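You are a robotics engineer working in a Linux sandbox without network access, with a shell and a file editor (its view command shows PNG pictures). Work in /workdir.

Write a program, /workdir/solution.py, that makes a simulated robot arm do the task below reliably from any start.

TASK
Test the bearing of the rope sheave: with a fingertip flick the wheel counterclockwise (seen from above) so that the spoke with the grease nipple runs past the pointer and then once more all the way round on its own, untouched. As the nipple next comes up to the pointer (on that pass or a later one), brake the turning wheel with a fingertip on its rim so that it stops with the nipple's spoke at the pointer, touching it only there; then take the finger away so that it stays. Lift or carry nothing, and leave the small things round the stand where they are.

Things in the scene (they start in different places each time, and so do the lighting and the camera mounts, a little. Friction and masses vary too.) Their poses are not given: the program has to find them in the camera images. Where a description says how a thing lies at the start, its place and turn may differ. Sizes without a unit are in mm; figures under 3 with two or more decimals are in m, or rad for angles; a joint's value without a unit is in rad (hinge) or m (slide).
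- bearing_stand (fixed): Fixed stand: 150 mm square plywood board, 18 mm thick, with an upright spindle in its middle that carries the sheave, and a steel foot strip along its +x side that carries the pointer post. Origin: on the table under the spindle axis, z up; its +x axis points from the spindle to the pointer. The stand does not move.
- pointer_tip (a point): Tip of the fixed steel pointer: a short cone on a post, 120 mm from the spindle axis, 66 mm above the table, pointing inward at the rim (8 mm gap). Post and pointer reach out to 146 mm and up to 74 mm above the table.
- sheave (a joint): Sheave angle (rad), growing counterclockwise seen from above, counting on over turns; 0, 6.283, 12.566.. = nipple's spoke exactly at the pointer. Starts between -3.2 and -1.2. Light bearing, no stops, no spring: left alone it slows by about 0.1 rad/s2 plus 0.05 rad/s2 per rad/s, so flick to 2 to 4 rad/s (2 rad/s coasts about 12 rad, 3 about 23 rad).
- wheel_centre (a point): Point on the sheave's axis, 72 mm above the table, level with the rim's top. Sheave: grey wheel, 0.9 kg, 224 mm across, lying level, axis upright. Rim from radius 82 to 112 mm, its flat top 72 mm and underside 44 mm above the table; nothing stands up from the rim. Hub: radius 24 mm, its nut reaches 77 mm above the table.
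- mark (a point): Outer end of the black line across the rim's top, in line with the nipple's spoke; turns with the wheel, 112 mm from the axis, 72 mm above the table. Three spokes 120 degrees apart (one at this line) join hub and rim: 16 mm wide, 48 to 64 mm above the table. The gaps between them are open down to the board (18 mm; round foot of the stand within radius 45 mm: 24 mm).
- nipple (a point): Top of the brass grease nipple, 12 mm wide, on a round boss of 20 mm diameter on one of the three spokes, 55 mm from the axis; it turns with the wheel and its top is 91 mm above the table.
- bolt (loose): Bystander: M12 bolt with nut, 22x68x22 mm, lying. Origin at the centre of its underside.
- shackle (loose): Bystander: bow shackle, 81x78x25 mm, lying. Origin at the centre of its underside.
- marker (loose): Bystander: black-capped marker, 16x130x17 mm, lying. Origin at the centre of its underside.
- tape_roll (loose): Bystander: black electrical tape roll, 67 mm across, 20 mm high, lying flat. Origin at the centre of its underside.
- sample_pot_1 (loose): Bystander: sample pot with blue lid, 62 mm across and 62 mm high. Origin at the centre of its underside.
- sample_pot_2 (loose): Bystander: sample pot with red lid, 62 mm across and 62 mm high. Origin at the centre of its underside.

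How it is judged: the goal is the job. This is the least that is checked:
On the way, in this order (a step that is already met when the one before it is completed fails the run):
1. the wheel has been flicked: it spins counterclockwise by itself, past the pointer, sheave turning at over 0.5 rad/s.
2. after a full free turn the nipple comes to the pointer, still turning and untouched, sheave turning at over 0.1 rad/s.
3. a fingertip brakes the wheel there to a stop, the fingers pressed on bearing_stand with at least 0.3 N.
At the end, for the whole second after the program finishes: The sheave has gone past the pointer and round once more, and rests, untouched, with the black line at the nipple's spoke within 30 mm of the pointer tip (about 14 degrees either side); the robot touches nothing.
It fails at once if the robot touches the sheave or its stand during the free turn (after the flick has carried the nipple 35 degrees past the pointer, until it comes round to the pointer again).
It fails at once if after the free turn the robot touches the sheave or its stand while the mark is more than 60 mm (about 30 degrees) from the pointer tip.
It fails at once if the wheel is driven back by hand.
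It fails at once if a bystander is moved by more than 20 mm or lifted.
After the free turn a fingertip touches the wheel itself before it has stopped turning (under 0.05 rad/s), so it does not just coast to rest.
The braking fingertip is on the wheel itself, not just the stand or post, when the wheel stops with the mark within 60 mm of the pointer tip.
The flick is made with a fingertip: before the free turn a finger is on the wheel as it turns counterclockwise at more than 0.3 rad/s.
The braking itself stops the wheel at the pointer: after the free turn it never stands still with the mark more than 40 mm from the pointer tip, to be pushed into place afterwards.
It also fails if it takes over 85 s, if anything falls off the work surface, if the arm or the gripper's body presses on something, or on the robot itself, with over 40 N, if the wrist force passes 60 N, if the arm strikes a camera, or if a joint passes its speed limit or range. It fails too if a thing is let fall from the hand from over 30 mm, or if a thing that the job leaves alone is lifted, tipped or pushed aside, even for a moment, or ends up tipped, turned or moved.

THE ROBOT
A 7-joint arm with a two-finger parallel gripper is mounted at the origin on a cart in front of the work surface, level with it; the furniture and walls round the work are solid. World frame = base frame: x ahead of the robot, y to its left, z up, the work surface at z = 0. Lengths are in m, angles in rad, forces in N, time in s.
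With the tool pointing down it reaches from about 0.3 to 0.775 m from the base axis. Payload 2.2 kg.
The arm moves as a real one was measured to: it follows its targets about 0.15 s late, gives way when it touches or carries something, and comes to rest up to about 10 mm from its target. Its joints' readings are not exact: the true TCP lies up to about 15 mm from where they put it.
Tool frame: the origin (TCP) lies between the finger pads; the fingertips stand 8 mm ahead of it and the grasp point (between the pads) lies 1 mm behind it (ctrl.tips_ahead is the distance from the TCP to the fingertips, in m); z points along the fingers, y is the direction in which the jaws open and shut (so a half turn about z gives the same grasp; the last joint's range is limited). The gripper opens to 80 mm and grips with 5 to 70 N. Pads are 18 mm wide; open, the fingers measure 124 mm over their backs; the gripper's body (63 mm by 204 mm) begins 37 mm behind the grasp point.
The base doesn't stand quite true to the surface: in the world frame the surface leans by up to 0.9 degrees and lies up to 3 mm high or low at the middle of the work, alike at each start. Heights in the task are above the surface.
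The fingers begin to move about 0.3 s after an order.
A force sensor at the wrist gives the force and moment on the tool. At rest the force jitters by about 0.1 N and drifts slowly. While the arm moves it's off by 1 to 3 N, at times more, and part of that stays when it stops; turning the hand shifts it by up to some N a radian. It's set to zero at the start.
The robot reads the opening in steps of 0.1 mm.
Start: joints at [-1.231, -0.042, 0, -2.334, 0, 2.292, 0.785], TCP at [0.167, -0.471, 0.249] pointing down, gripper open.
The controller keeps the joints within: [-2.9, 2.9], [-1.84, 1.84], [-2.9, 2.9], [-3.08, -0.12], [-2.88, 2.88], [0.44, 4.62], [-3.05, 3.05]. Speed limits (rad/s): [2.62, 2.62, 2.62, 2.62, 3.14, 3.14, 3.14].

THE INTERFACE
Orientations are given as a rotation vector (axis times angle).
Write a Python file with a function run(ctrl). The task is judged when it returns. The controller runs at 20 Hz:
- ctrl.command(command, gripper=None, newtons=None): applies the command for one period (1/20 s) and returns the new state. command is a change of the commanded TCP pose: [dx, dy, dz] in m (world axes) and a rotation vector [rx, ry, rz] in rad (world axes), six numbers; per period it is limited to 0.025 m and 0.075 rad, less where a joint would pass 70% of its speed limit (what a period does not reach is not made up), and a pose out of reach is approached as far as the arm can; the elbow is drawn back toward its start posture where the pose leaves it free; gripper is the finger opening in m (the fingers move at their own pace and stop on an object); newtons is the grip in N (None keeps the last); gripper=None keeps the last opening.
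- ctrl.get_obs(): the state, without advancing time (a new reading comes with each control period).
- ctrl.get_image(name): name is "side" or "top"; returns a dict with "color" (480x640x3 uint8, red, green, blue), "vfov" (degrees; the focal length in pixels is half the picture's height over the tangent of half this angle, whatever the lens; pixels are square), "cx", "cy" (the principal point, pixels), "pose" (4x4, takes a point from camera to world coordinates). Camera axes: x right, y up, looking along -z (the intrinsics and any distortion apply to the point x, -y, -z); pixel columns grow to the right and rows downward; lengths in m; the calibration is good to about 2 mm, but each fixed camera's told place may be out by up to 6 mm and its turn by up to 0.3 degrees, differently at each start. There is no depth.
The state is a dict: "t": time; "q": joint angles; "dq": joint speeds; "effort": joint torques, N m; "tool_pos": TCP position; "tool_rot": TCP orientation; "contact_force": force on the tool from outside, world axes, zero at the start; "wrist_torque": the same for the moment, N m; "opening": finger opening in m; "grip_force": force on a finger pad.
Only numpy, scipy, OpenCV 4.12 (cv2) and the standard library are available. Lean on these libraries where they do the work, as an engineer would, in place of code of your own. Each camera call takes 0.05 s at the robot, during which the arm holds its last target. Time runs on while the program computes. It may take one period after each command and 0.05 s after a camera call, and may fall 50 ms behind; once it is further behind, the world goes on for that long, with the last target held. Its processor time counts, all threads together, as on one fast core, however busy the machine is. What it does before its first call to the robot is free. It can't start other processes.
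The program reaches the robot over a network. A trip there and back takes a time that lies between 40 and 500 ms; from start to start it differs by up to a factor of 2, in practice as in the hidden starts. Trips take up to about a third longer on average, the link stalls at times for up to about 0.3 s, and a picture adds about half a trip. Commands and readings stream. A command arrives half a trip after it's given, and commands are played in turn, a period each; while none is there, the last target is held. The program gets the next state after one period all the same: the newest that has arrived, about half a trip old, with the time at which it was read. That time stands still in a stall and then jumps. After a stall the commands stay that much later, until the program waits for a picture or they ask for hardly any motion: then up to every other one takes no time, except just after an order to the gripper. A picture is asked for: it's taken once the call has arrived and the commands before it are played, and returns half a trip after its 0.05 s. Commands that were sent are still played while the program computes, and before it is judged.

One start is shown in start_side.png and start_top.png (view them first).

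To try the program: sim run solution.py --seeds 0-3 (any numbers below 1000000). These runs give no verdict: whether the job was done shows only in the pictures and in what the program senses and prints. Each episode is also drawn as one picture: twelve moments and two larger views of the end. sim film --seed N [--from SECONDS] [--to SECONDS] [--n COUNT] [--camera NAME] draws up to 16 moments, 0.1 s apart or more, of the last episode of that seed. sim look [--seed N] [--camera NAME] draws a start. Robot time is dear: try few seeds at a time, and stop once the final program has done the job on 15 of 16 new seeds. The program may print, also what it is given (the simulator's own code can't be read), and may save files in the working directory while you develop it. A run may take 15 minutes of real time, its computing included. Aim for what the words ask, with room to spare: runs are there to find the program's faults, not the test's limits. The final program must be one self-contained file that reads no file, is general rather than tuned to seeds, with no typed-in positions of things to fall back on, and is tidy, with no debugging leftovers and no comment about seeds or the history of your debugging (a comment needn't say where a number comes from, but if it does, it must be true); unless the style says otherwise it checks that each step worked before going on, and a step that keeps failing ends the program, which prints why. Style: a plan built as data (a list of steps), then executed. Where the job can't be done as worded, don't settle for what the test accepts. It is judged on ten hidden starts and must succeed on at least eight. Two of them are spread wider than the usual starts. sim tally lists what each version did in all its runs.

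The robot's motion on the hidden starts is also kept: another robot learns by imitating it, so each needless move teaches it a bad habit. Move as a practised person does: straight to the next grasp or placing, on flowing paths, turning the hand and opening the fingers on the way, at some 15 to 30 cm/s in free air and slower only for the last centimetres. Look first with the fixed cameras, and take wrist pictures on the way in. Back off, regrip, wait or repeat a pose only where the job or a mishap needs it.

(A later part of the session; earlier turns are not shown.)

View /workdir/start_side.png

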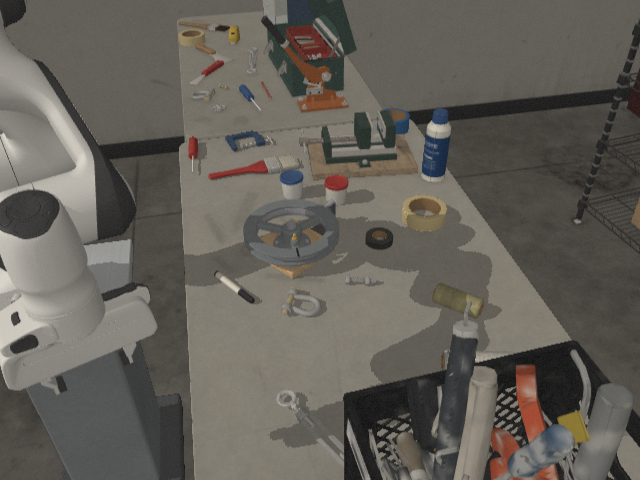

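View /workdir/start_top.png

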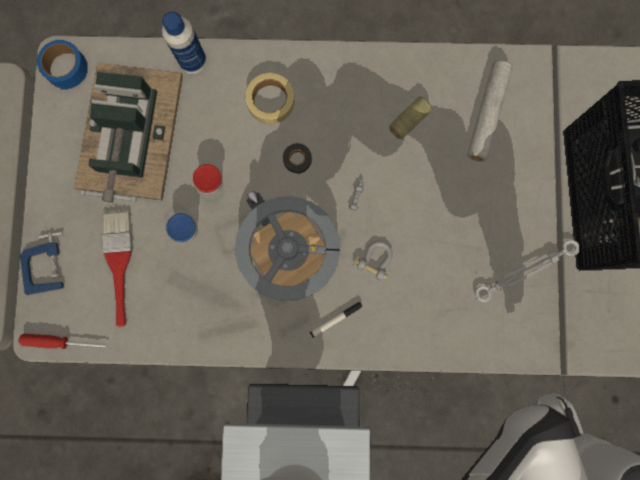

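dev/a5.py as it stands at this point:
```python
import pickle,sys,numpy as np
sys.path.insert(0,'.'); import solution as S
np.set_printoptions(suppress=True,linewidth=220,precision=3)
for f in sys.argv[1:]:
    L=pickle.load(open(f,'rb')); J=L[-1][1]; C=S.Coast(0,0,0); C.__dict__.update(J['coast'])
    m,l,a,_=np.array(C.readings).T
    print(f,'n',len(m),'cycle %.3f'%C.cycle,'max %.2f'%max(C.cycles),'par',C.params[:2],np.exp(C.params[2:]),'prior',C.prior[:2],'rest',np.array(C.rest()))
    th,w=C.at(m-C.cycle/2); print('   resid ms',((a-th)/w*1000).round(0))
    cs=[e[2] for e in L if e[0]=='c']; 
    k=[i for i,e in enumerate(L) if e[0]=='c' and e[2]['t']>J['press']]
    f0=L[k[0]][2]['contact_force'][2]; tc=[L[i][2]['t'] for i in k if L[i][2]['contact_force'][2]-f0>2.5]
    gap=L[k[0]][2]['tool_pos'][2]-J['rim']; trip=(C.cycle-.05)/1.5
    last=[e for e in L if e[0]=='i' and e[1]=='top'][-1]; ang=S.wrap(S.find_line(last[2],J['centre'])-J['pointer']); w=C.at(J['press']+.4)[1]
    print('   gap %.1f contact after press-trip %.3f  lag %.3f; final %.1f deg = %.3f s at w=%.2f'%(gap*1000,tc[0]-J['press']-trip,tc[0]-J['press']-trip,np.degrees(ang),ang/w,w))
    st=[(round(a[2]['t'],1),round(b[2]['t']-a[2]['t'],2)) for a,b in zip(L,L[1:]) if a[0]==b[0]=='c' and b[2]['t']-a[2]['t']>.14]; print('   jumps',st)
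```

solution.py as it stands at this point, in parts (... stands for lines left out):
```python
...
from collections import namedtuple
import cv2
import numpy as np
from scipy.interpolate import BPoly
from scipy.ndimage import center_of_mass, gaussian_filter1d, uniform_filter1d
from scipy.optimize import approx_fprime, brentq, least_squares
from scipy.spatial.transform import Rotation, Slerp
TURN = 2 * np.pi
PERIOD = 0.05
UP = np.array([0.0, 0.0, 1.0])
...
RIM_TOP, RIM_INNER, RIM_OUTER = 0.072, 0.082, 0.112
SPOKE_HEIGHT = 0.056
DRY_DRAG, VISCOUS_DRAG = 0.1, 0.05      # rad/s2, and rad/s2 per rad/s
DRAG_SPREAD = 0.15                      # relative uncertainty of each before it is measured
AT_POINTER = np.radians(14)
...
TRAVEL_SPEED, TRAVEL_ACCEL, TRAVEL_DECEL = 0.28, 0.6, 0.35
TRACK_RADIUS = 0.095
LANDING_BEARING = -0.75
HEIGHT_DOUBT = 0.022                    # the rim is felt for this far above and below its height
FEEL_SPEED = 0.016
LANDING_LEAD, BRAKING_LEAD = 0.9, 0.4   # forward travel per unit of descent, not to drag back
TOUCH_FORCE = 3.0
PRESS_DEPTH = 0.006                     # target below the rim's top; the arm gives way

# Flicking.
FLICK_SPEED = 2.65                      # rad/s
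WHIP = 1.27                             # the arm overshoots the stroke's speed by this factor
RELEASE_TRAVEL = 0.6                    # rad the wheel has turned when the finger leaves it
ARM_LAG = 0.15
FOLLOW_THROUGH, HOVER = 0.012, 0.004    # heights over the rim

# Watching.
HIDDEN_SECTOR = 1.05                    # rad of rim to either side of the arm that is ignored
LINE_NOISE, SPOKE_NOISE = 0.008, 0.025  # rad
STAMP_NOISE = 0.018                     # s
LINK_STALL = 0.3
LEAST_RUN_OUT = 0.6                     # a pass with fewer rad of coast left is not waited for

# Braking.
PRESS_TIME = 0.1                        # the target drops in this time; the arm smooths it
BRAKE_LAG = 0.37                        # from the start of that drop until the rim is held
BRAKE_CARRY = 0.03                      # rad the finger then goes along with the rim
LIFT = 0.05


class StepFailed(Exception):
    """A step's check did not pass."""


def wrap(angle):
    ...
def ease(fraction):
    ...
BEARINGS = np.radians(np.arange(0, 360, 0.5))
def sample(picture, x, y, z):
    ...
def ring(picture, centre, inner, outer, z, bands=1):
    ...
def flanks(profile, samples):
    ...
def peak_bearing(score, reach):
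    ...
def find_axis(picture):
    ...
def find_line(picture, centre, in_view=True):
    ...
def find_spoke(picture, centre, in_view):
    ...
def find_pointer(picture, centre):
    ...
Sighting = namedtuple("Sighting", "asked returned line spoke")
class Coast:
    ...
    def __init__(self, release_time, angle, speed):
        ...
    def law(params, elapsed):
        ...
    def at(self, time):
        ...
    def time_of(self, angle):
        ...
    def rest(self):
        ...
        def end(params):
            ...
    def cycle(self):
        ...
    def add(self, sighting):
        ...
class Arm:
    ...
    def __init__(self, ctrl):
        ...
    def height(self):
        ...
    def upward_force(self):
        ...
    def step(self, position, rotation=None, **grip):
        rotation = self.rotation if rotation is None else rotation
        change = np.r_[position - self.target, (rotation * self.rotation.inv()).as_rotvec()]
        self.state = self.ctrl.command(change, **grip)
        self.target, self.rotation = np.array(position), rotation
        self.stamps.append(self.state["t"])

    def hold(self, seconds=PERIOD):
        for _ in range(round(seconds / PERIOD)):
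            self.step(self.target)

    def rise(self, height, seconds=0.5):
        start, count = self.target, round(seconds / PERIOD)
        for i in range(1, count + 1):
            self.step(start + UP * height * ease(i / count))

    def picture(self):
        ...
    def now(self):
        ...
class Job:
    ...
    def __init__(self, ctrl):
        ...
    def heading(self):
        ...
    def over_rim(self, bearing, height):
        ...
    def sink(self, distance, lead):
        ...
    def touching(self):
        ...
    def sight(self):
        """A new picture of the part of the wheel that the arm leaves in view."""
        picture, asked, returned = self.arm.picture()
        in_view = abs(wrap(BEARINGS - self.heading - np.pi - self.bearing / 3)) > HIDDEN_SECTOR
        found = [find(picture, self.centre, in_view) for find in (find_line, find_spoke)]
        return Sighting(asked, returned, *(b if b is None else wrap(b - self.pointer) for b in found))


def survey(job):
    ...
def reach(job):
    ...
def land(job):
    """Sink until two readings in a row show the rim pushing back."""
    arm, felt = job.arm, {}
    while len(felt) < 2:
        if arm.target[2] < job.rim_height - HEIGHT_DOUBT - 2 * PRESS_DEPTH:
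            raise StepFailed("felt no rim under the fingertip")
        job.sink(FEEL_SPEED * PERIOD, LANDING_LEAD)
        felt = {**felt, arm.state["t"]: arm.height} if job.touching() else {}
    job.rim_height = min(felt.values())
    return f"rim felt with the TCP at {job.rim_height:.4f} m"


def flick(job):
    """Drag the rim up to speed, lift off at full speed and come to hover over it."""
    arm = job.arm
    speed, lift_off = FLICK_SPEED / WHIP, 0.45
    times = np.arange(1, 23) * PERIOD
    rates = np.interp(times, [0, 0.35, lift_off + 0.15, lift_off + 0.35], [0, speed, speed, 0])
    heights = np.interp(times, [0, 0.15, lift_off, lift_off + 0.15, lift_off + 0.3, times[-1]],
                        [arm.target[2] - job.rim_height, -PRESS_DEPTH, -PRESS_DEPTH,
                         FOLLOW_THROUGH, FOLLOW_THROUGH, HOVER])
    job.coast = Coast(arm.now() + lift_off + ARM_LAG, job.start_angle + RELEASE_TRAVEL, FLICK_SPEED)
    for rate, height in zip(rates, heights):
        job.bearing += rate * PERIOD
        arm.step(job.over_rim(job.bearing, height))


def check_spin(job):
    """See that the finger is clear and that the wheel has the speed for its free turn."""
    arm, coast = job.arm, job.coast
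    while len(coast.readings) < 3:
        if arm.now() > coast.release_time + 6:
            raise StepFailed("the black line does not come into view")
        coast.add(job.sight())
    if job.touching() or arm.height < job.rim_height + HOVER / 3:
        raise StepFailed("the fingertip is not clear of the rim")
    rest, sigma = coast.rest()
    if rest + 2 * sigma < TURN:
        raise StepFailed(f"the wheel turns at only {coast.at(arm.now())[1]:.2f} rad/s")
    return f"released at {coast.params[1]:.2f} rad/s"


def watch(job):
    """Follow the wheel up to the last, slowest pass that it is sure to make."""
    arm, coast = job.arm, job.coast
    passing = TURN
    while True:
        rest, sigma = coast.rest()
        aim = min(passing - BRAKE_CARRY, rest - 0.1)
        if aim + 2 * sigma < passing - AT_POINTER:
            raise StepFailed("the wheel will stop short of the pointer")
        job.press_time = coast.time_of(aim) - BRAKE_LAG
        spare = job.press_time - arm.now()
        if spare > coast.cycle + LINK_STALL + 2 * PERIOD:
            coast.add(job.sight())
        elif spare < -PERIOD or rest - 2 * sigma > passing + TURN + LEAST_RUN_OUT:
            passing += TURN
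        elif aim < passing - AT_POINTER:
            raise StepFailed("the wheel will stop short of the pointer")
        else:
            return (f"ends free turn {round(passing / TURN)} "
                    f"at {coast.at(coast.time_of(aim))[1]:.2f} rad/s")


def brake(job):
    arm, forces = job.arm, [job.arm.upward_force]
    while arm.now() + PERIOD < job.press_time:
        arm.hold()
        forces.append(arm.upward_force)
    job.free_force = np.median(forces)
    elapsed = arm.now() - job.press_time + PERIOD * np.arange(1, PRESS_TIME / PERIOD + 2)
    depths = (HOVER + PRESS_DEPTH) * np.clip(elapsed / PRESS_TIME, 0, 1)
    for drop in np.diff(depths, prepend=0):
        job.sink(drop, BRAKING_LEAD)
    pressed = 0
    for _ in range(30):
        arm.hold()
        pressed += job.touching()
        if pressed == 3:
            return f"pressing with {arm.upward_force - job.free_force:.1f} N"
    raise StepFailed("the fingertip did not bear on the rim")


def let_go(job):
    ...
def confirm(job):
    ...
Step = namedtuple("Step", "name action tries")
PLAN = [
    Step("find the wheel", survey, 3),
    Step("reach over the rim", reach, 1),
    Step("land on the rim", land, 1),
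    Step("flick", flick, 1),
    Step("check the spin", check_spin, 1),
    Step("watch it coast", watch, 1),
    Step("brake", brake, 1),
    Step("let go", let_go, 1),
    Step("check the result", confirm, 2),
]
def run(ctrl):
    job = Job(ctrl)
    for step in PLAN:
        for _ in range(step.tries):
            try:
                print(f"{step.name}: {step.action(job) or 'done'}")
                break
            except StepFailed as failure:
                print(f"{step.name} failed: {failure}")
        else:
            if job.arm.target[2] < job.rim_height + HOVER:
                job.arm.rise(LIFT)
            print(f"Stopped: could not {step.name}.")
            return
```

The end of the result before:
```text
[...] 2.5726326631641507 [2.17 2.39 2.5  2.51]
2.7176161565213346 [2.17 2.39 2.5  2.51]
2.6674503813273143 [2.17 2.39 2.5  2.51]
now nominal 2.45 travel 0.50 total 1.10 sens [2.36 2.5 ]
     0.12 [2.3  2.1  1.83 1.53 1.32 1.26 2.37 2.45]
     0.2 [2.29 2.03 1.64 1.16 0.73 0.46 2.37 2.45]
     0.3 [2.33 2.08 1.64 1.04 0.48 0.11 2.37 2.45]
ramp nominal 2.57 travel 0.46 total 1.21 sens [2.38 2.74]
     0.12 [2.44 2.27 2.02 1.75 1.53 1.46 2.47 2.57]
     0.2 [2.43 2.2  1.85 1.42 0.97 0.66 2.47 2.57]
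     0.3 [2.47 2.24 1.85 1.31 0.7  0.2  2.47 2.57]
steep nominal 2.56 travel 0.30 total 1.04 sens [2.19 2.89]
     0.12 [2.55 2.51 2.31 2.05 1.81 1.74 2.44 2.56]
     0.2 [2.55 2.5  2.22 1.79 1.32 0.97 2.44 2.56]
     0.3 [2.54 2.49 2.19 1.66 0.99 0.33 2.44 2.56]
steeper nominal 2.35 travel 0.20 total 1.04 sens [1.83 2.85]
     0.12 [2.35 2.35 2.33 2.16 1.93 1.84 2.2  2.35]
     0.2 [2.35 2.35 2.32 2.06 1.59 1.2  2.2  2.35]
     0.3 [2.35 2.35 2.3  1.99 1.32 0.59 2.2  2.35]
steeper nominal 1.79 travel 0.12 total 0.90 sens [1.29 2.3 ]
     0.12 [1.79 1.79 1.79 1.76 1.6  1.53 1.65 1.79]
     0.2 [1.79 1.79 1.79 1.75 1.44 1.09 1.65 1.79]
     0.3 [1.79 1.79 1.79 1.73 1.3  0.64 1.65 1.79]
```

```bash
cd /workdir; python3 - <<'E'
s=open('solution.py').read()
def rep(a,b):
    global s
    assert s.count(a)==1,a
    s=s.replace(a,b)
a=s.index('FLICK_SPEED = '); b=s.index('FOLLOW_THROUGH, HOVER')
s=s[:a]+'''STROKE_SPEED = 3.2                      # rad/s at the top of the commanded stroke
LIFT_OFF = 0.3                          # time into the stroke at which the target starts to rise
RELEASE_LAG = 0.17                      # from then until the finger leaves the rim
RELEASE_ANGLE, RELEASE_SPEED = 0.35, 2.7    # what the wheel is expected to have by then
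'''+s[b:]
a=s.index('def flick'); b=s.index('    for rate, height in zip')
s=s[:a]+'''def flick(job):
    """Drag the rim up to speed, lift off while still speeding up, and come to hover over it.

    The stroke is short, since a stall of the link before lift-off would slow the wheel again.
    """
    arm = job.arm
    times = np.arange(1, 19) * PERIOD
    rates = STROKE_SPEED * np.interp(times - LIFT_OFF, [-LIFT_OFF, 0.05, 0.1, 0.3], [0, 1, 1, 0])
    heights = np.interp(times - LIFT_OFF, [-LIFT_OFF, -0.15, 0, 0.15, 0.3, 0.6],
                        [arm.target[2] - job.rim_height, -PRESS_DEPTH, -PRESS_DEPTH,
                         FOLLOW_THROUGH, FOLLOW_THROUGH, HOVER])
    job.coast = Coast(arm.now() + LIFT_OFF + RELEASE_LAG,
                      job.start_angle + RELEASE_ANGLE, RELEASE_SPEED)
'''+s[b:]
rep("BRAKE_LAG = 0.37 ","BRAKE_LAG = 0.35 ")
rep("BRAKE_CARRY = 0.03 ","BRAKE_CARRY = 0.02 ")
open('solution.py','w').write(s)
E
cat solution.py dev/wrap.py > dev/try.py; sim run dev/try.py --seeds 2,33,7,35; python3 dev/a5.py $(ls dev/logs/* | tail -4)
```

```text
seed 2: ran (11.82 s, 0.05 s of it while the program computed)
  peaks (forces smoothed over 0.04 s; joint_speed as a share of its limit): {'wrist_N': 15.48, 'joint_speed': 0.2}
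  printed:
    find the wheel: axis at [ 0.594 -0.204], sheave at -1.99 rad
    reach over the rim: fingers shut, over the rim
    land on the rim: rim felt with the TCP at 0.0877 m
    flick: done
    check the spin: released at 2.17 rad/s
    watch it coast: ends free turn 1 at 1.58 rad/s
    brake: pressing with 4.9 N
    let go: done
    check the result: at rest -0.4 degrees from the pointer
    log /workdir/dev/logs/013_2798.pkl
seed 33: ran (17.82 s, 0.07 s of it while the program computed)
  peaks (forces smoothed over 0.04 s; joint_speed as a share of its limit): {'wrist_N': 20.53, 'joint_speed': 0.28}
  printed:
    find the wheel: axis at [ 0.482 -0.095], sheave at -2.03 rad
    reach over the rim: fingers shut, over the rim
    land on the rim: rim felt with the TCP at 0.0866 m
    flick: done
    check the spin: released at 2.94 rad/s
    watch it coast: ends free turn 3 at 1.15 rad/s
    brake: pressing with 6.8 N
    let go: done
    check the result: at rest -2.7 degrees from the pointer
    log /workdir/dev/logs/016_2585.pkl
seed 7: ran (17.77 s, 0.07 s of it while the program computed)
  peaks (forces smoothed over 0.04 s; joint_speed as a share of its limit): {'wrist_N': 17.4, 'joint_speed': 0.27}
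  printed:
    find the wheel: axis at [0.541 0.13 ], sheave at -2.60 rad
    reach over the rim: fingers shut, over the rim
    land on the rim: rim felt with the TCP at 0.0865 m
    flick: done
    check the spin: released at 3.29 rad/s
    watch it coast: ends free turn 3 at 1.35 rad/s
    brake: pressing with 5.6 N
    let go: done
    check the result: at rest -1.2 degrees from the pointer
    log /workdir/dev/logs/015_5877.pkl
seed 35: ran (18.18 s, 0.07 s of it while the program computed)
  peaks (forces smoothed over 0.04 s; joint_speed as a share of its limit): {'wrist_N': 16.89, 'joint_speed': 0.22}
  printed:
    find the wheel: axis at [ 0.579 -0.145], sheave at -3.00 rad
    reach over the rim: fingers shut, over the rim
    land on the rim: rim felt with the TCP at 0.0873 m
    flick: done
    check the spin: released at 3.19 rad/s
    watch it coast: ends free turn 3 at 1.26 rad/s
    brake: pressing with 5.7 N
    let go: done
    check the result: at rest +9.9 degrees from the pointer
    log /workdir/dev/logs/014_4719.pkl
seed 2 drawn, picture: /workdir/pics/film_19_2.png
seed 7 drawn, picture: /workdir/pics/film_19_7.png
seed 33 drawn, picture: /workdir/pics/film_19_33.png
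seed 35 drawn, picture: /workdir/pics/film_19_35.png
4 run
dev/logs/013_2798.pkl n 7 cycle 0.350 max 0.46 par [-1.561  2.358] [0.982 0.982] prior [-1.64  2.7 ] rest [14.744  1.338]
   resid ms [ 89.   3. -19.  -0.  -2.  10.   6.]
   gap 5.2 contact after press-trip 0.312  lag 0.312; final -0.4 deg = -0.005 s at w=1.57
   jumps [(4.7, 0.18)]
dev/logs/014_4719.pkl n 22 cycle 0.383 max 0.49 par [-2.786  3.315] [1.003 0.992] prior [-2.653  2.7  ] rest [24.476  0.447]
   resid ms [ 43.  -9.   1. -16.   7.   8.  -8.  26.   4. -11. -24. -28.  12.  23.  -3.  -4. -15.   1.   4.  22.   4. -11.]
   gap 5.3 contact after press-trip 0.473  lag 0.473; final 9.9 deg = 0.138 s at w=1.25
   jumps [(3.3, 0.19), (14.5, 0.25)]
dev/logs/015_5877.pkl n 27 cycle 0.283 max 0.49 par [-2.392  3.331] [0.999 0.983] prior [-2.254  2.7  ] rest [25.243  0.499]
   resid ms [  41.   -8.   11.   -3.   -4.   -4.  -10.   -5.   -1.   -2.   10.    9.    8.   17.  -20.  -13.   -7.   -7. -124.   35.   27.   -9.    3.   -2.   10.   11.  -20.]
   gap 5.3 contact after press-trip 0.299  lag 0.299; final -1.2 deg = -0.016 s at w=1.34
   jumps [(1.3, 0.17)]
dev/logs/016_2585.pkl n 26 cycle 0.317 max 0.49 par [-1.892  3.19 ] [1.012 1.001] prior [-1.682  2.7  ] rest [23.598  0.387]
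   resid ms [ 62.   5.  -6. -31.  12.   3.  -8.  -2.  -3. -10.  11.  25. -11.  11.  15.   1.  11.  11.  -3.  -9. -13. -12.   5.  78. -78.   4.]
   gap 5.2 contact after press-trip 0.379  lag 0.379; final -2.7 deg = -0.041 s at w=1.14
   jumps [(0.6, 0.2)]
```

```bash
cd /workdir; python3 - <<'E'
s=open('solution.py').read()
def rep(a,b):
    global s
    assert s.count(a)==1,a
    s=s.replace(a,b)
rep("STROKE_SPEED = 3.2 ","STROKE_SPEED = 2.9 ")
rep("0.35, 2.7    #","0.3, 2.8     #")
rep("        aim = min(passing - BRAKE_CARRY, rest - 0.1)","        aim = min(max(passing - BRAKE_CARRY, TURN + FULL_TURN_MARGIN), rest - 0.1)")
rep("LIFT = 0.05\n","FULL_TURN_MARGIN = 0.07                 # rad past the first full turn before it may be touched\nLIFT = 0.05\n")
rep('''        felt = {**felt, arm.state["t"]: arm.height} if job.touching() else {}
''','''        on_rim = job.touching() and arm.height < job.rim_height + HEIGHT_DOUBT
        felt = {**felt, arm.state["t"]: arm.height} if on_rim else {}
''')
rep("if job.arm.target[2] < job.rim_height + HOVER:","if job.arm.target[2] < job.rim_height + LIFT / 2:")
rep('''        found = [find(picture, self.centre, in_view) for find in (find_line, find_spoke)]
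        return Sighting(asked, returned, *(b if b is None else wrap(b - self.pointer) for b in found))
''','''        found = [find(picture, self.centre, in_view) for find in (find_line, find_spoke)]
        line, spoke = (None if b is None else wrap(b - self.pointer) for b in found)
        return Sighting(asked, returned, line, spoke)
''')
rep('''    def hold(self, seconds=PERIOD):
        for _ in range(round(seconds / PERIOD)):
            self.step(self.target)
''','''    def hold(self):
        self.step(self.target)
''')
rep("def brake(job):\n",'def brake(job):\n    """Press on the rim at the set time, to a fraction of a period, and feel it bear."""\n')
rep('''    return f"released at {coast.params[1]:.2f} rad/s"''','''    return f"released at about {coast.params[1]:.1f} rad/s"''')
open('solution.py','w').write(s)
E
cat solution.py; sim run solution.py --seeds 100-103
```

```text
"""Flick the rope sheave, let it coast, and brake it with the nipple at the pointer.

The top camera gives the wheel's axis, the pointer and the black line. The rim's height is
found by touch. The shut fingertips drag the rim's top up to speed and lift off, then hover
over the rim while a coasting law is fitted to the pictures. That law says when to press.

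All times are on the "send clock", the time shown by the newest state when a call is made.
Pictures and commands are both late by the same trip on that clock, so the trip drops out.
"""
from collections import namedtuple

import cv2
import numpy as np
from scipy.interpolate import BPoly
from scipy.ndimage import center_of_mass, gaussian_filter1d, uniform_filter1d
from scipy.optimize import approx_fprime, brentq, least_squares
from scipy.spatial.transform import Rotation, Slerp

TURN = 2 * np.pi
PERIOD = 0.05
UP = np.array([0.0, 0.0, 1.0])

# The sheave and its stand.
RIM_TOP, RIM_INNER, RIM_OUTER = 0.072, 0.082, 0.112
SPOKE_HEIGHT = 0.056
DRY_DRAG, VISCOUS_DRAG = 0.1, 0.05      # rad/s2, and rad/s2 per rad/s
DRAG_SPREAD = 0.15                      # relative uncertainty of each before it is measured
AT_POINTER = np.radians(14)

# Reaching the rim. Bearings are counted from the point of the rim nearest the robot.
TRAVEL_SPEED, TRAVEL_ACCEL, TRAVEL_DECEL = 0.28, 0.6, 0.35
TRACK_RADIUS = 0.095
LANDING_BEARING = -0.75
HEIGHT_DOUBT = 0.022                    # the rim is felt for this far above and below its height
FEEL_SPEED = 0.016
LANDING_LEAD, BRAKING_LEAD = 0.9, 0.4   # forward travel per unit of descent, not to drag back
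TOUCH_FORCE = 3.0
PRESS_DEPTH = 0.006                     # target below the rim's top; the arm gives way

# Flicking.
STROKE_SPEED = 2.9                      # rad/s at the top of the commanded stroke
LIFT_OFF = 0.3                          # time into the stroke at which the target starts to rise
RELEASE_LAG = 0.17                      # from then until the finger leaves the rim
RELEASE_ANGLE, RELEASE_SPEED = 0.3, 2.8     # what the wheel is expected to have by then
FOLLOW_THROUGH, HOVER = 0.012, 0.004    # heights over the rim

# Watching.
HIDDEN_SECTOR = 1.05                    # rad of rim to either side of the arm that is ignored
LINE_NOISE, SPOKE_NOISE = 0.008, 0.025  # rad
STAMP_NOISE = 0.018                     # s
LINK_STALL = 0.3
LEAST_RUN_OUT = 0.6                     # a pass with fewer rad of coast left is not waited for

# Braking.
PRESS_TIME = 0.1                        # the target drops in this time; the arm smooths it
BRAKE_LAG = 0.35                        # from the start of that drop until the rim is held
BRAKE_CARRY = 0.02                      # rad the finger then goes along with the rim
FULL_TURN_MARGIN = 0.07                 # rad past the first full turn before it may be touched
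LIFT = 0.05


class StepFailed(Exception):
    """A step's check did not pass."""


def wrap(angle):
    return (angle + np.pi) % TURN - np.pi


def ease(fraction):
    f = np.clip(fraction, 0.0, 1.0)
    return f * f * (3 - 2 * f)


# ---------------------------------------------------------------- vision

BEARINGS = np.radians(np.arange(0, 360, 0.5))


def sample(picture, x, y, z):
    """Colours that the picture shows at a grid of world points at height z."""
    pose = picture["pose"]
    p = (np.dstack([x, y, np.full_like(x, z)]) - pose[:3, 3]) @ pose[:3, :3]
    focal = picture["color"].shape[0] / 2 / np.tan(np.radians(picture["vfov"]) / 2)
    u = picture["cx"] - focal * p[..., 0] / p[..., 2]
    v = picture["cy"] + focal * p[..., 1] / p[..., 2]
    return cv2.remap(picture["color"], u.astype(np.float32), v.astype(np.float32),
                     cv2.INTER_CUBIC, borderMode=cv2.BORDER_REPLICATE).astype(np.float32)


def ring(picture, centre, inner, outer, z, bands=1):
    """Mean colour against bearing in each of some bands of a ring round the axis."""
    r, a = np.meshgrid(np.linspace(inner, outer, 12), BEARINGS, indexing="ij")
    colour = sample(picture, centre[0] + r * np.cos(a), centre[1] + r * np.sin(a), z)
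    return colour.reshape(bands, -1, len(BEARINGS), 3).mean(axis=1) + 1.0


def flanks(profile, samples):
    """The profile's values that many samples to either side of each bearing."""
    return np.array([np.roll(profile, shift, axis=-1) for shift in (samples, -samples)])


def peak_bearing(score, reach):
    """Bearing of the middle of the highest peak of a score over BEARINGS."""
    top = score.argmax()
    weight = np.clip(np.roll(score, reach - top)[:2 * reach + 1] - score[top] / 2, 0, None)
    return BEARINGS[top] + BEARINGS[1] * (center_of_mass(weight)[0] - reach)


def find_axis(picture):
    """Where edges best line up with the rim's two circles, or None."""
    cell = 0.002
    xs, ys = np.arange(0.2, 0.95, cell), np.arange(-0.55, 0.55, cell)
    plan = cv2.GaussianBlur(sample(picture, *np.meshgrid(xs, ys, indexing="ij"), RIM_TOP),
                            (0, 0), 0.8)
    slope = (cv2.Sobel(plan, -1, 0, 1) + 1j * cv2.Sobel(plan, -1, 1, 0)) / 8
    edge = (slope ** 2).sum(axis=2) / ((abs(slope) ** 2).sum(axis=2) + 9)
    k = np.arange(-60, 61) * cell
    offset = k[:, None] + 1j * k[None, :]
    circles = sum(np.exp(-0.5 * ((abs(offset) - r) / cell) ** 2) for r in (RIM_INNER, RIM_OUTER))
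    kernel = circles / circles.sum() * np.exp(2j * np.angle(offset))
    score = sum(cv2.filter2D(part(edge).copy(), -1, part(kernel).copy())
                for part in (np.real, np.imag))
    if score.max() < 0.45:
        return None
    i, j = center_of_mass(np.clip(score - 0.8 * score.max(), 0, None))
    return np.array([xs[0] + i * cell, ys[0] + j * cell])


def find_line(picture, centre, in_view=True):
    """Bearing of the dark line, sharp or blurred, right across an evenly lit rim, or None."""
    grey = ring(picture, centre, RIM_INNER + 0.004, RIM_OUTER - 0.004, RIM_TOP, 4).mean(axis=2)
    grey = uniform_filter1d(grey, 3, mode="wrap")
    beside = flanks(grey, 8)
    even = np.ptp(beside, axis=(0, 1)) < 0.6 * beside.mean(axis=(0, 1))
    score = (1 - grey / beside.min(axis=0)).min(axis=0) * even * in_view
    return peak_bearing(score, 6) if score.max() > 0.11 else None


def find_spoke(picture, centre, in_view):
    """Bearing of any one grey spoke with plywood showing on both sides of it, or None."""
    red, _, blue = ring(picture, centre, 0.054, 0.066, SPOKE_HEIGHT)[0].T
    warmth = (red - blue) / (red + blue)
    spoke = uniform_filter1d(warmth, 32, mode="wrap")
    beside = flanks(uniform_filter1d(warmth, 8, mode="wrap"), 28).min(axis=0)
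    score = (beside - spoke) * in_view
    return peak_bearing(score, 16) if score.max() > 0.12 else None


def find_pointer(picture, centre):
    """Bearing of the bright cone with the dark post and foot strip beside it, or None."""
    cone = ring(picture, centre, 0.122, 0.129, 0.068)[0].mean(axis=1)
    cone = gaussian_filter1d(cone, 1, mode="wrap")
    foot = ring(picture, centre, 0.120, 0.134, 0.04)[0].mean(axis=1)
    foot = uniform_filter1d(foot, 24, mode="wrap")
    ridge = 1 - flanks(cone, 5).max(axis=0) / cone
    darkness = 1 - foot / np.median(foot)
    score = np.clip(ridge, 0, None) * np.clip(darkness, 0, None)
    return peak_bearing(score, 6) if score.max() > 0.02 else None


# ---------------------------------------------------------------- the coasting wheel

# Times of a picture, and the angles of the line and of a spoke from the pointer (None if hidden).
Sighting = namedtuple("Sighting", "asked returned line spoke")


class Coast:
    """Sheave angle against time, fitted to sightings.

    The parameters are the angle and the speed at release and the logs of the two drag factors.
    """

    def __init__(self, release_time, angle, speed):
        self.release_time = release_time
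        self.prior = np.array([angle, speed, 0.0, 0.0])
        self.prior_sigma = np.array([0.4, 0.6, DRAG_SPREAD, DRAG_SPREAD])
        self.params = self.prior.copy()
        self.covariance = np.diag(self.prior_sigma ** 2)
        self.cycles = []        # how long each picture took
        self.readings = []      # (middle of the picture call, its length, unwrapped angle, noise)

    @staticmethod
    def law(params, elapsed):
        """Angle and speed some time after release."""
        angle, speed = params[0], max(params[1], 0.0)
        dry, viscous = np.exp(params[2:]) * (DRY_DRAG, VISCOUS_DRAG)
        bias = dry / viscous
        t = np.minimum(elapsed, np.log1p(speed / bias) / viscous)
        now = (speed + bias) * np.exp(-viscous * t) - bias
        return angle + (speed - now) / viscous - bias * t, now

    def at(self, time):
        return self.law(self.params, time - self.release_time)

    def time_of(self, angle):
        return brentq(lambda t: self.at(t)[0] - angle, self.release_time, self.release_time + 100)

    def rest(self):
        """The angle at which the wheel would stop by itself, and its standard deviation."""
        def end(params):
            return self.law(params, np.inf)[0]
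        slope = approx_fprime(self.params, end)
        return end(self.params), np.sqrt(slope @ self.covariance @ slope)

    @property
    def cycle(self):
        return np.median(self.cycles)

    def add(self, sighting):
        """Take in one picture. The spokes look alike, so they count once the line has been seen."""
        length = sighting.returned - sighting.asked
        middle = sighting.asked + length / 2
        self.cycles.append(length)
        expected = self.at(middle - self.cycle / 2)[0]
        if sighting.line is not None:
            miss, noise = wrap(sighting.line - expected), LINE_NOISE
        elif sighting.spoke is not None and len(self.readings) >= 2:
            miss, noise = wrap(3 * (sighting.spoke - expected)) / 3, SPOKE_NOISE
        else:
            return
        self.readings.append((middle, length, expected + miss, noise))

        middles, lengths, angles, noises = np.array(self.readings).T
        elapsed = middles - self.cycle / 2 - self.release_time
        # A call that took long was stalled, and it is open whether before or after the exposure.
        doubt = np.hypot(STAMP_NOISE, (lengths - self.cycle) / 2)
        sigma = np.hypot(noises, doubt * self.law(self.params, elapsed)[1])
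        fit = least_squares(lambda p: np.r_[(self.law(p, elapsed)[0] - angles) / sigma,
                                            (p - self.prior) / self.prior_sigma],
                            self.params, loss="huber", f_scale=2.5, max_nfev=30)
        self.params = fit.x
        self.covariance = np.linalg.inv(fit.jac.T @ fit.jac + 0.1 * np.diag(self.prior_sigma ** -2))


# ---------------------------------------------------------------- the arm

class Arm:
    """Keeps the commanded pose, the newest state and the send clock."""

    def __init__(self, ctrl):
        self.ctrl = ctrl
        self.state = ctrl.get_obs()
        self.target = np.array(self.state["tool_pos"])
        self.rotation = Rotation.from_rotvec(self.state["tool_rot"])
        self.stamps = [self.state["t"]]

    @property
    def height(self):
        return self.state["tool_pos"][2]

    @property
    def upward_force(self):
        return self.state["contact_force"][2]

    def step(self, position, rotation=None, **grip):
        rotation = self.rotation if rotation is None else rotation
        change = np.r_[position - self.target, (rotation * self.rotation.inv()).as_rotvec()]
        self.state = self.ctrl.command(change, **grip)
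        self.target, self.rotation = np.array(position), rotation
        self.stamps.append(self.state["t"])

    def hold(self):
        self.step(self.target)

    def rise(self, height, seconds=0.5):
        start, count = self.target, round(seconds / PERIOD)
        for i in range(1, count + 1):
            self.step(start + UP * height * ease(i / count))

    def picture(self):
        """A top picture and the times at which it was asked for and came back."""
        asked = self.now()
        picture = self.ctrl.get_image("top")
        self.state = self.ctrl.get_obs()
        self.stamps = [self.state["t"]]
        return picture, asked, self.state["t"]

    def now(self):
        """The send clock, averaged over recent states, leaving out those held up by a stall."""
        recent = np.array(self.stamps[-20:])
        recent += PERIOD * np.arange(len(recent))[::-1]
        return recent[recent > recent.max() - 0.09].mean()


# ---------------------------------------------------------------- the steps

class Job:
    """What the steps have found out so far."""

    def __init__(self, ctrl):
        self.arm = Arm(ctrl)
        self.rim_height = RIM_TOP + ctrl.tips_ahead     # TCP height at which the tips meet the rim
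        self.centre = self.pointer = self.start_angle = None
        self.bearing = LANDING_BEARING                  # where the finger is over the rim
        self.free_force = 0.0                           # upward force read when touching nothing
        self.coast = self.press_time = None

    @property
    def heading(self):
        return np.arctan2(self.centre[1], self.centre[0])

    def over_rim(self, bearing, height):
        a = self.heading + np.pi + bearing
        return np.r_[self.centre + TRACK_RADIUS * np.array([np.cos(a), np.sin(a)]),
                     self.rim_height + height]

    def sink(self, distance, lead):
        """One period's descent, drifting a little the way the wheel is to turn."""
        self.bearing += lead * distance / TRACK_RADIUS
        self.arm.step(self.over_rim(self.bearing, self.arm.target[2] - self.rim_height - distance))

    def touching(self):
        return self.arm.upward_force - self.free_force > TOUCH_FORCE

    def sight(self):
        """A new picture of the part of the wheel that the arm leaves in view."""
        picture, asked, returned = self.arm.picture()
        in_view = abs(wrap(BEARINGS - self.heading - np.pi - self.bearing / 3)) > HIDDEN_SECTOR
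        found = [find(picture, self.centre, in_view) for find in (find_line, find_spoke)]
        line, spoke = (None if b is None else wrap(b - self.pointer) for b in found)
        return Sighting(asked, returned, line, spoke)


def survey(job):
    picture = job.arm.picture()[0]
    job.centre = find_axis(picture)
    if job.centre is None:
        raise StepFailed("no wheel in the picture")
    job.pointer, line = find_pointer(picture, job.centre), find_line(picture, job.centre)
    if job.pointer is None or line is None:
        raise StepFailed("the pointer or the black line cannot be made out")
    job.start_angle = (line - job.pointer) % TURN - TURN
    return f"axis at {np.round(job.centre, 3)}, sheave at {job.start_angle:.2f} rad"


def reach(job):
    """One curve to just over the rim, turning the hand and shutting the fingers on the way."""
    arm = job.arm
    end = job.over_rim(job.bearing, HEIGHT_DOUBT)
    above = job.over_rim(job.bearing - 0.2, HEIGHT_DOUBT + 0.08)
    knots = np.array([arm.target, (arm.target + above) / 2, above, end])
    curve = BPoly(knots[:, None], [0, 1])(np.linspace(0, 1, 400))
    along = np.r_[0, np.linalg.norm(np.diff(curve, axis=0), axis=1).cumsum()]
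    down = Rotation.from_euler("xz", [np.pi, job.heading])
    turning = Slerp([0, 1], Rotation.concatenate([arm.rotation, down]))
    done, speed, forces = 0.0, 0.0, []
    while done < along[-1]:
        speed = min(speed + TRAVEL_ACCEL * PERIOD, TRAVEL_SPEED,
                    np.sqrt(FEEL_SPEED ** 2 + 2 * TRAVEL_DECEL * (along[-1] - done)))
        done += speed * PERIOD
        arm.step(np.array([np.interp(done, along, axis) for axis in curve.T]),
                 turning(ease(done / (0.9 * along[-1]))), gripper=0.0, newtons=40)
        forces.append(arm.upward_force)
    job.free_force = np.median(forces[-20:])
    if arm.state["opening"] > 0.005:
        raise StepFailed("the fingers did not shut")
    return "fingers shut, over the rim"


def land(job):
    """Sink until two readings in a row show the rim pushing back."""
    arm, felt = job.arm, {}
    while len(felt) < 2:
        if arm.target[2] < job.rim_height - HEIGHT_DOUBT - 2 * PRESS_DEPTH:
            raise StepFailed("felt no rim under the fingertip")
        job.sink(FEEL_SPEED * PERIOD, LANDING_LEAD)
        on_rim = job.touching() and arm.height < job.rim_height + HEIGHT_DOUBT
        felt = {**felt, arm.state["t"]: arm.height} if on_rim else {}
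    job.rim_height = min(felt.values())
    return f"rim felt with the TCP at {job.rim_height:.4f} m"


def flick(job):
    """Drag the rim up to speed, lift off while still speeding up, and come to hover over it.

    The stroke is short, since a stall of the link before lift-off would slow the wheel again.
    """
    arm = job.arm
    times = np.arange(1, 19) * PERIOD
    rates = STROKE_SPEED * np.interp(times - LIFT_OFF, [-LIFT_OFF, 0.05, 0.1, 0.3], [0, 1, 1, 0])
    heights = np.interp(times - LIFT_OFF, [-LIFT_OFF, -0.15, 0, 0.15, 0.3, 0.6],
                        [arm.target[2] - job.rim_height, -PRESS_DEPTH, -PRESS_DEPTH,
                         FOLLOW_THROUGH, FOLLOW_THROUGH, HOVER])
    job.coast = Coast(arm.now() + LIFT_OFF + RELEASE_LAG,
                      job.start_angle + RELEASE_ANGLE, RELEASE_SPEED)
    for rate, height in zip(rates, heights):
        job.bearing += rate * PERIOD
        arm.step(job.over_rim(job.bearing, height))


def check_spin(job):
    """See that the finger is clear and that the wheel has the speed for its free turn."""
    arm, coast = job.arm, job.coast
    while len(coast.readings) < 3:
        if arm.now() > coast.release_time + 6:
            raise StepFailed("the black line does not come into view")
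        coast.add(job.sight())
    if job.touching() or arm.height < job.rim_height + HOVER / 3:
        raise StepFailed("the fingertip is not clear of the rim")
    rest, sigma = coast.rest()
    if rest + 2 * sigma < TURN:
        raise StepFailed(f"the wheel turns at only {coast.at(arm.now())[1]:.2f} rad/s")
    return f"released at about {coast.params[1]:.1f} rad/s"


def watch(job):
    """Follow the wheel up to the last, slowest pass that it is sure to make."""
    arm, coast = job.arm, job.coast
    passing = TURN
    while True:
        rest, sigma = coast.rest()
        aim = min(max(passing - BRAKE_CARRY, TURN + FULL_TURN_MARGIN), rest - 0.1)
        if aim + 2 * sigma < passing - AT_POINTER:
            raise StepFailed("the wheel will stop short of the pointer")
        job.press_time = coast.time_of(aim) - BRAKE_LAG
        spare = job.press_time - arm.now()
        if spare > coast.cycle + LINK_STALL + 2 * PERIOD:
            coast.add(job.sight())
        elif spare < -PERIOD or rest - 2 * sigma > passing + TURN + LEAST_RUN_OUT:
            passing += TURN
        elif aim < passing - AT_POINTER:
            raise StepFailed("the wheel will stop short of the pointer")
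        else:
            return (f"ends free turn {round(passing / TURN)} "
                    f"at {coast.at(coast.time_of(aim))[1]:.2f} rad/s")


def brake(job):
    """Press on the rim at the set time, to a fraction of a period, and feel it bear."""
    arm, forces = job.arm, [job.arm.upward_force]
    while arm.now() + PERIOD < job.press_time:
        arm.hold()
        forces.append(arm.upward_force)
    job.free_force = np.median(forces)
    elapsed = arm.now() - job.press_time + PERIOD * np.arange(1, PRESS_TIME / PERIOD + 2)
    depths = (HOVER + PRESS_DEPTH) * np.clip(elapsed / PRESS_TIME, 0, 1)
    for drop in np.diff(depths, prepend=0):
        job.sink(drop, BRAKING_LEAD)
    pressed = 0
    for _ in range(30):
        arm.hold()
        pressed += job.touching()
        if pressed == 3:
            return f"pressing with {arm.upward_force - job.free_force:.1f} N"
    raise StepFailed("the fingertip did not bear on the rim")


def let_go(job):
    job.arm.rise(LIFT)


def confirm(job):
    first, second = job.sight().line, job.sight().line
    if job.touching() or job.arm.height < job.rim_height + LIFT / 3:
        raise StepFailed("the fingertip is not clear of the rim")
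    if first is None or second is None:
        raise StepFailed("the black line is not in view")
    if abs(wrap(second - first)) > 0.015:
        raise StepFailed("the wheel is still turning")
    if abs(second) > AT_POINTER:
        raise StepFailed(f"the wheel rests {np.degrees(second):+.1f} degrees from the pointer")
    return f"at rest {np.degrees(second):+.1f} degrees from the pointer"


# Only looking is tried again: the wheel may not be touched twice or pushed into place.
Step = namedtuple("Step", "name action tries")
PLAN = [
    Step("find the wheel", survey, 3),
    Step("reach over the rim", reach, 1),
    Step("land on the rim", land, 1),
    Step("flick", flick, 1),
    Step("check the spin", check_spin, 1),
    Step("watch it coast", watch, 1),
    Step("brake", brake, 1),
    Step("let go", let_go, 1),
    Step("check the result", confirm, 2),
]


def run(ctrl):
    job = Job(ctrl)
    for step in PLAN:
        for _ in range(step.tries):
            try:
                print(f"{step.name}: {step.action(job) or 'done'}")
                break
            except StepFailed as failure:
                print(f"{step.name} failed: {failure}")
        else:
            if job.arm.target[2] < job.rim_height + LIFT / 2:
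                job.arm.rise(LIFT)
            print(f"Stopped: could not {step.name}.")
            return
seed 100: ran (21.55 s, 0.06 s of it while the program computed)
  peaks (forces smoothed over 0.04 s; joint_speed as a share of its limit): {'wrist_N': 17.49, 'joint_speed': 0.22}
  printed:
    find the wheel: axis at [ 0.558 -0.087], sheave at -1.25 rad
    reach over the rim: fingers shut, over the rim
    land on the rim: rim felt with the TCP at 0.0869 m
    flick: done
    check the spin: released at about 3.1 rad/s
    watch it coast: ends free turn 4 at 0.95 rad/s
    brake: pressing with 3.0 N
    let go: done
    check the result: at rest -3.3 degrees from the pointer
seed 101: ran (18.82 s, 0.06 s of it while the program computed)
  peaks (forces smoothed over 0.04 s; joint_speed as a share of its limit): {'wrist_N': 16.88, 'joint_speed': 0.24}
  printed:
    find the wheel: axis at [0.584 0.03 ], sheave at -2.61 rad
    reach over the rim: fingers shut, over the rim
    land on the rim: rim felt with the TCP at 0.0868 m
    flick: done
    check the spin: released at about 2.8 rad/s
    watch it coast: ends free turn 3 at 1.09 rad/s
    brake: pressing with 5.9 N
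    let go: done
    check the result: at rest -4.8 degrees from the pointer
seed 102: ran (17.88 s, 0.06 s of it while the program computed)
  peaks (forces smoothed over 0.04 s; joint_speed as a share of its limit): {'wrist_N': 16.34, 'joint_speed': 0.23}
  printed:
    find the wheel: axis at [ 0.595 -0.022], sheave at -1.83 rad
    reach over the rim: fingers shut, over the rim
    land on the rim: rim felt with the TCP at 0.0870 m
    flick: done
    check the spin: released at about 3.0 rad/s
    watch it coast: ends free turn 3 at 1.12 rad/s
    brake: pressing with 3.3 N
    let go: done
    check the result: at rest -3.7 degrees from the pointer
seed 103: ran (14.97 s, 0.06 s of it while the program computed)
  peaks (forces smoothed over 0.04 s; joint_speed as a share of its limit): {'wrist_N': 21.15, 'joint_speed': 0.27}
  printed:
    find the wheel: axis at [ 0.488 -0.108], sheave at -1.48 rad
    reach over the rim: fingers shut, over the rim
    land on the rim: rim felt with the TCP at 0.0867 m
    flick: done
    check the spin: released at about 2.6 rad/s
    watch it coast: ends free turn 2 at 1.35 rad/s
    brake: pressing with 6.7 N
    let go: done
    check the result: at rest -4.9 degrees from the pointer
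seed 100 drawn, picture: /workdir/pics/film_23_100.png
seed 101 drawn, picture: /workdir/pics/film_23_101.png
seed 102 drawn, picture: /workdir/pics/film_23_102.png
seed 103 drawn, picture: /workdir/pics/film_23_103.png
4 run
```

```bash
cd /workdir; sim film --seed 103 --from 12.4 --to 14.0 --n 16 --camera top; sim film --seed 103 --from 3.6 --to 6.6 --n 16 --camera side
```

```text
picture: /workdir/pics/part_0_103.png
picture: /workdir/pics/part_1_103.png
```

View /workdir/pics/part_0_103.png

View /workdir/pics/part_1_103.png

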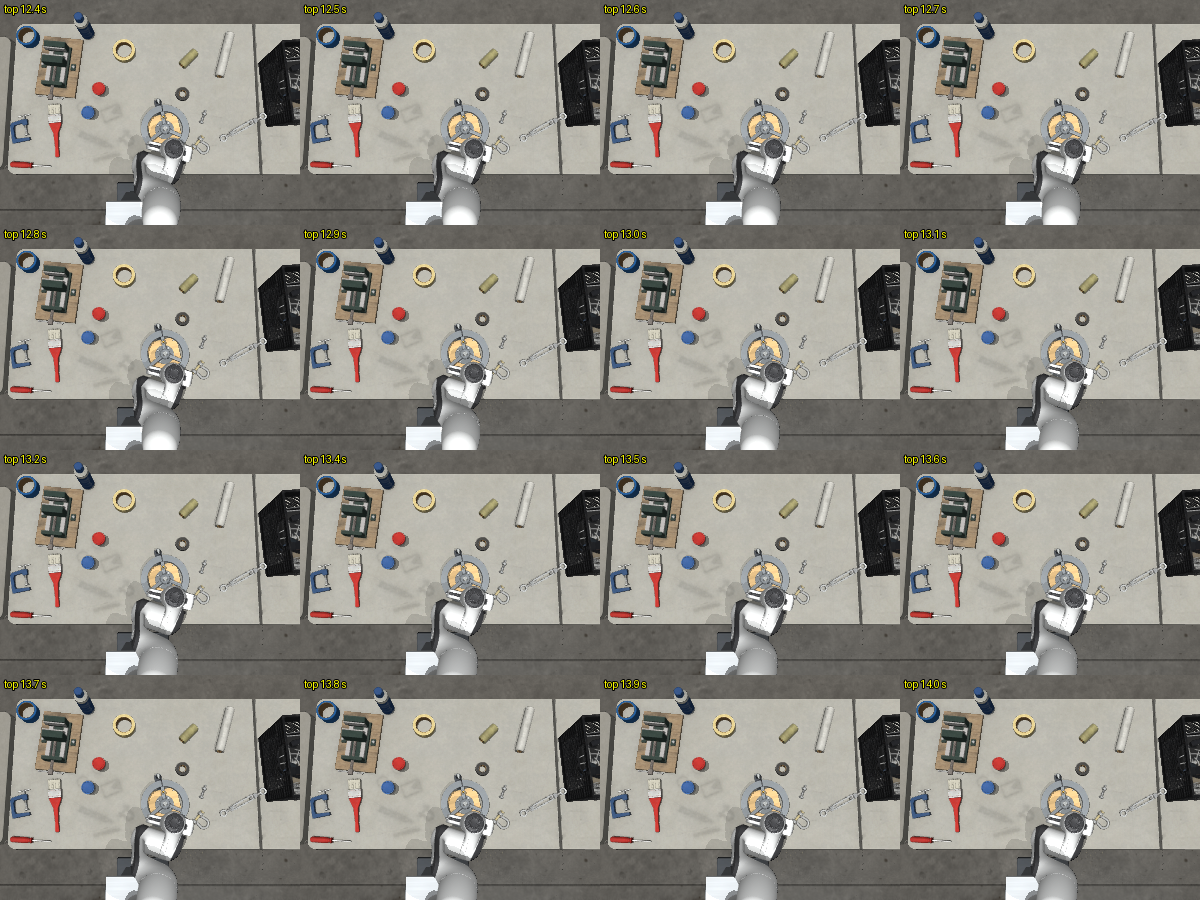

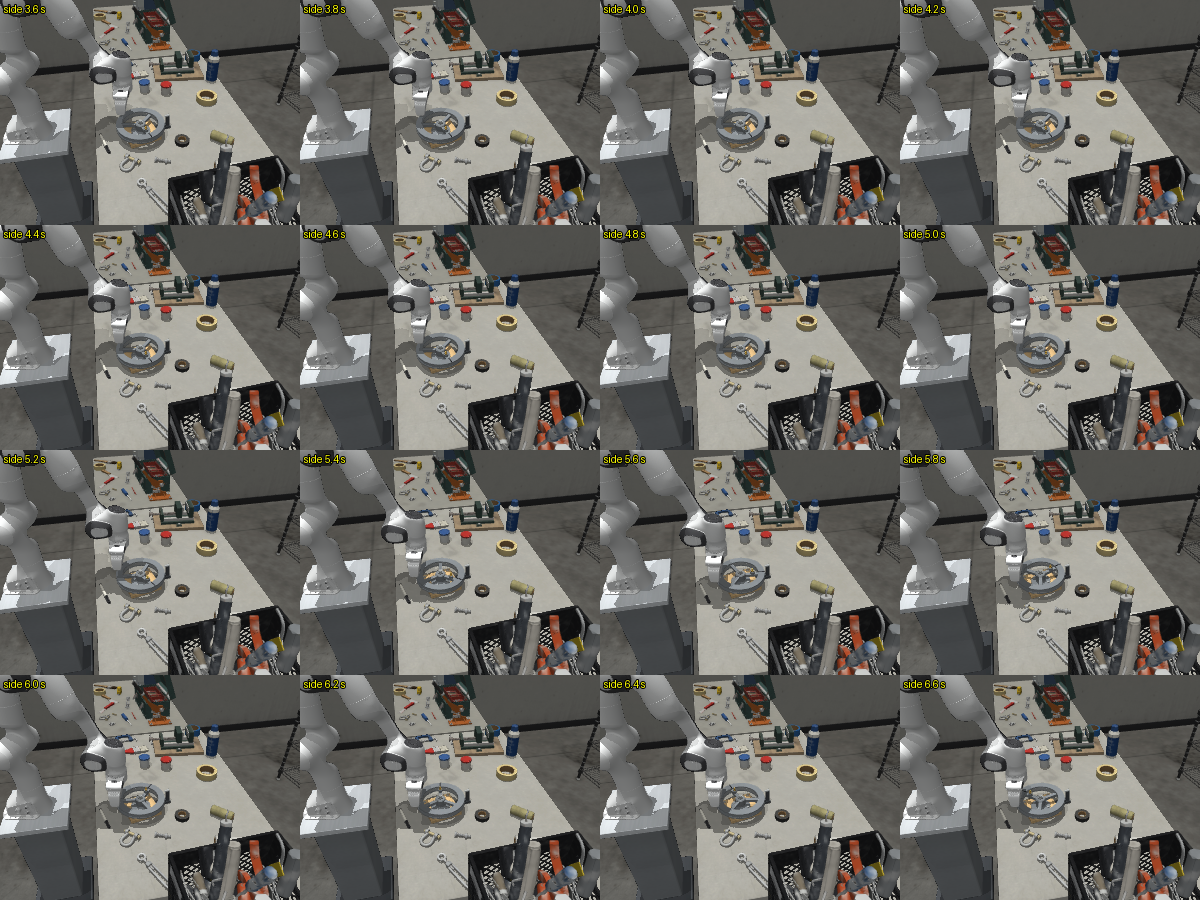

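```bash
cd /workdir; python3 - <<'E'
import pickle,numpy as np,glob
for f in sorted(glob.glob('dev/logs/*'))[9:]:
    L=pickle.load(open(f,'rb')); J=L[-1][1]; c=J['centre']; O=[e[2] for e in L if e[0]=='c']
    t=np.array([o['t'] for o in O]); P=np.array([o['tool_pos']+.008*__import__('scipy.spatial.transform').spatial.transform.Rotation.from_rotvec(o['tool_rot']).apply([0,0,1]) for o in O]); z=np.array([o['tool_pos'][2] for o in O])-J['rim']
    b=np.degrees(np.arctan2(c[1]-P[:,1],c[0]-P[:,0])); s=[]
    for m in (t<J['press']-2,t>J['press']):
        k=b[m&(z<.0008)]; s.append('back %.2f fwd %.1f'%((np.maximum.accumulate(k)-k).max(),k[-1]-k[0]))
    print(f,s,'min hover %.1f'%(1e3*min(e[4]['tool_pos'][2]-J['rim'] for e in L[1:] if e[0]=='i')))
s=open('solution.py').read()
def rep(a,b):
    global s
    assert s.count(a)==1,a
    s=s.replace(a,b)
rep("        arm.hold()\n        pressed +=","        job.sink(FIRM_UP_SPEED * PERIOD, BRAKING_LEAD)\n        pressed +=")
rep("BRAKE_LAG = 0.35 ","BRAKE_LAG = 0.33 ")
rep("FULL_TURN_MARGIN =","FIRM_UP_SPEED = 0.004                   # the target sinks on like this until the press is felt\nFULL_TURN_MARGIN =")
rep("RELEASE_ANGLE, RELEASE_SPEED = 0.3, 2.8     # what the wheel is expected to have by then","RELEASE_ANGLE = 0.3                     # rad the wheel is expected to have turned by then\nRELEASE_SPEED = 2.8                     # rad/s it is expected to have")
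rep("# Only looking is tried again: the wheel may not be touched twice or pushed into place.","# Only looking is tried again: a coasting wheel may not be flicked anew, nor a stopped one pushed.")
rep("this far above and below its height","this far above and below 72 mm")
rep('''    arm, felt = job.arm, {}
''','''    arm, felt = job.arm, {}     # TCP height by time of reading, as a stalled link repeats one
''')
open('solution.py','w').write(s)
E
sim run solution.py --seeds 200-207 | grep -E "^seed.*ran|peaks|fail|Stop|Error|result|watch|spin|brake|axis"
```

```text
dev/logs/009_1609.pkl ['back 0.49 fwd 38.4', 'back 0.01 fwd 2.7'] min hover 5.5
dev/logs/010_4471.pkl ['back 0.35 fwd 36.7', 'back 0.03 fwd 1.7'] min hover 5.0
dev/logs/011_2798.pkl ['back 0.37 fwd 40.0', 'back 0.02 fwd 1.8'] min hover 5.1
dev/logs/012_6618.pkl ['back 0.42 fwd 43.0', 'back 0.00 fwd 2.5'] min hover 5.3
dev/logs/013_2798.pkl ['back 0.36 fwd 44.3', 'back 0.05 fwd 2.0'] min hover 5.2
dev/logs/014_4719.pkl ['back 0.35 fwd 30.6', 'back 0.01 fwd 1.6'] min hover 5.3
dev/logs/015_5877.pkl ['back 0.41 fwd 27.5', 'back 0.01 fwd 2.3'] min hover 5.3
dev/logs/016_2585.pkl ['back 0.25 fwd 33.7', 'back 0.01 fwd 1.0'] min hover 5.2
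seed 200: ran (17.87 s, 0.07 s of it while the program computed)
  peaks (forces smoothed over 0.04 s; joint_speed as a share of its limit): {'wrist_N': 16.42, 'joint_speed': 0.22}
    find the wheel: axis at [ 0.57  -0.077], sheave at -2.05 rad
    check the spin: released at about 2.9 rad/s
    watch it coast: ends free turn 3 at 1.15 rad/s
    brake: pressing with 6.6 N
    check the result: at rest -2.5 degrees from the pointer
seed 201: ran (14.65 s, 0.06 s of it while the program computed)
  peaks (forces smoothed over 0.04 s; joint_speed as a share of its limit): {'wrist_N': 18.34, 'joint_speed': 0.25}
    find the wheel: axis at [ 0.534 -0.031], sheave at -1.83 rad
    check the spin: released at about 2.9 rad/s
    watch it coast: ends free turn 2 at 1.58 rad/s
    brake: pressing with 7.5 N
    check the result: at rest -3.3 degrees from the pointer
seed 202: ran (23.66 s, 0.06 s of it while the program computed)
  peaks (forces smoothed over 0.04 s; joint_speed as a share of its limit): {'wrist_N': 19.04, 'joint_speed': 0.22}
    find the wheel: axis at [ 0.56 -0.09], sheave at -2.61 rad
    check the spin: released at about 3.1 rad/s
    watch it coast: ends free turn 4 at 0.70 rad/s
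    brake: pressing with 6.2 N
    check the result: at rest +0.9 degrees from the pointer
seed 203: ran (16.17 s, 0.06 s of it while the program computed)
  peaks (forces smoothed over 0.04 s; joint_speed as a share of its limit): {'wrist_N': 19.7, 'joint_speed': 0.23}
    find the wheel: axis at [ 0.536 -0.124], sheave at -2.55 rad
    check the spin: released at about 2.7 rad/s
    watch it coast: ends free turn 2 at 1.35 rad/s
    brake: pressing with 7.8 N
    check the result: at rest +13.4 degrees from the pointer
seed 204: ran (18.66 s, 0.06 s of it while the program computed)
  peaks (forces smoothed over 0.04 s; joint_speed as a share of its limit): {'wrist_N': 20.56, 'joint_speed': 0.26}
    find the wheel: axis at [0.535 0.084], sheave at -3.19 rad
    check the spin: released at about 3.1 rad/s
    watch it coast: ends free turn 3 at 1.33 rad/s
    brake: pressing with 6.6 N
    check the result: at rest -0.3 degrees from the pointer
seed 205: ran (19.07 s, 0.06 s of it while the program computed)
  peaks (forces smoothed over 0.04 s; joint_speed as a share of its limit): {'wrist_N': 18.63, 'joint_speed': 0.22}
    find the wheel: axis at [ 0.575 -0.074], sheave at -2.36 rad
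    check the spin: released at about 2.8 rad/s
    watch it coast: ends free turn 3 at 1.01 rad/s
    brake: pressing with 7.5 N
    check the result: at rest -0.9 degrees from the pointer
seed 206: ran (17.87 s, 0.06 s of it while the program computed)
  peaks (forces smoothed over 0.04 s; joint_speed as a share of its limit): {'wrist_N': 17.17, 'joint_speed': 0.24}
    find the wheel: axis at [ 0.543 -0.011], sheave at -1.41 rad
    check the spin: released at about 2.9 rad/s
    watch it coast: ends free turn 3 at 1.24 rad/s
    brake: pressing with 6.9 N
    check the result: at rest -1.8 degrees from the pointer
seed 207: ran (13.96 s, 0.05 s of it while the program computed)
  peaks (forces smoothed over 0.04 s; joint_speed as a share of its limit): {'wrist_N': 19.38, 'joint_speed': 0.25}
    find the wheel: axis at [ 0.522 -0.069], sheave at -1.57 rad
    check the spin: released at about 2.9 rad/s
    watch it coast: ends free turn 2 at 1.65 rad/s
    brake: pressing with 4.1 N
    check the result: at rest -2.5 degrees from the pointer
```

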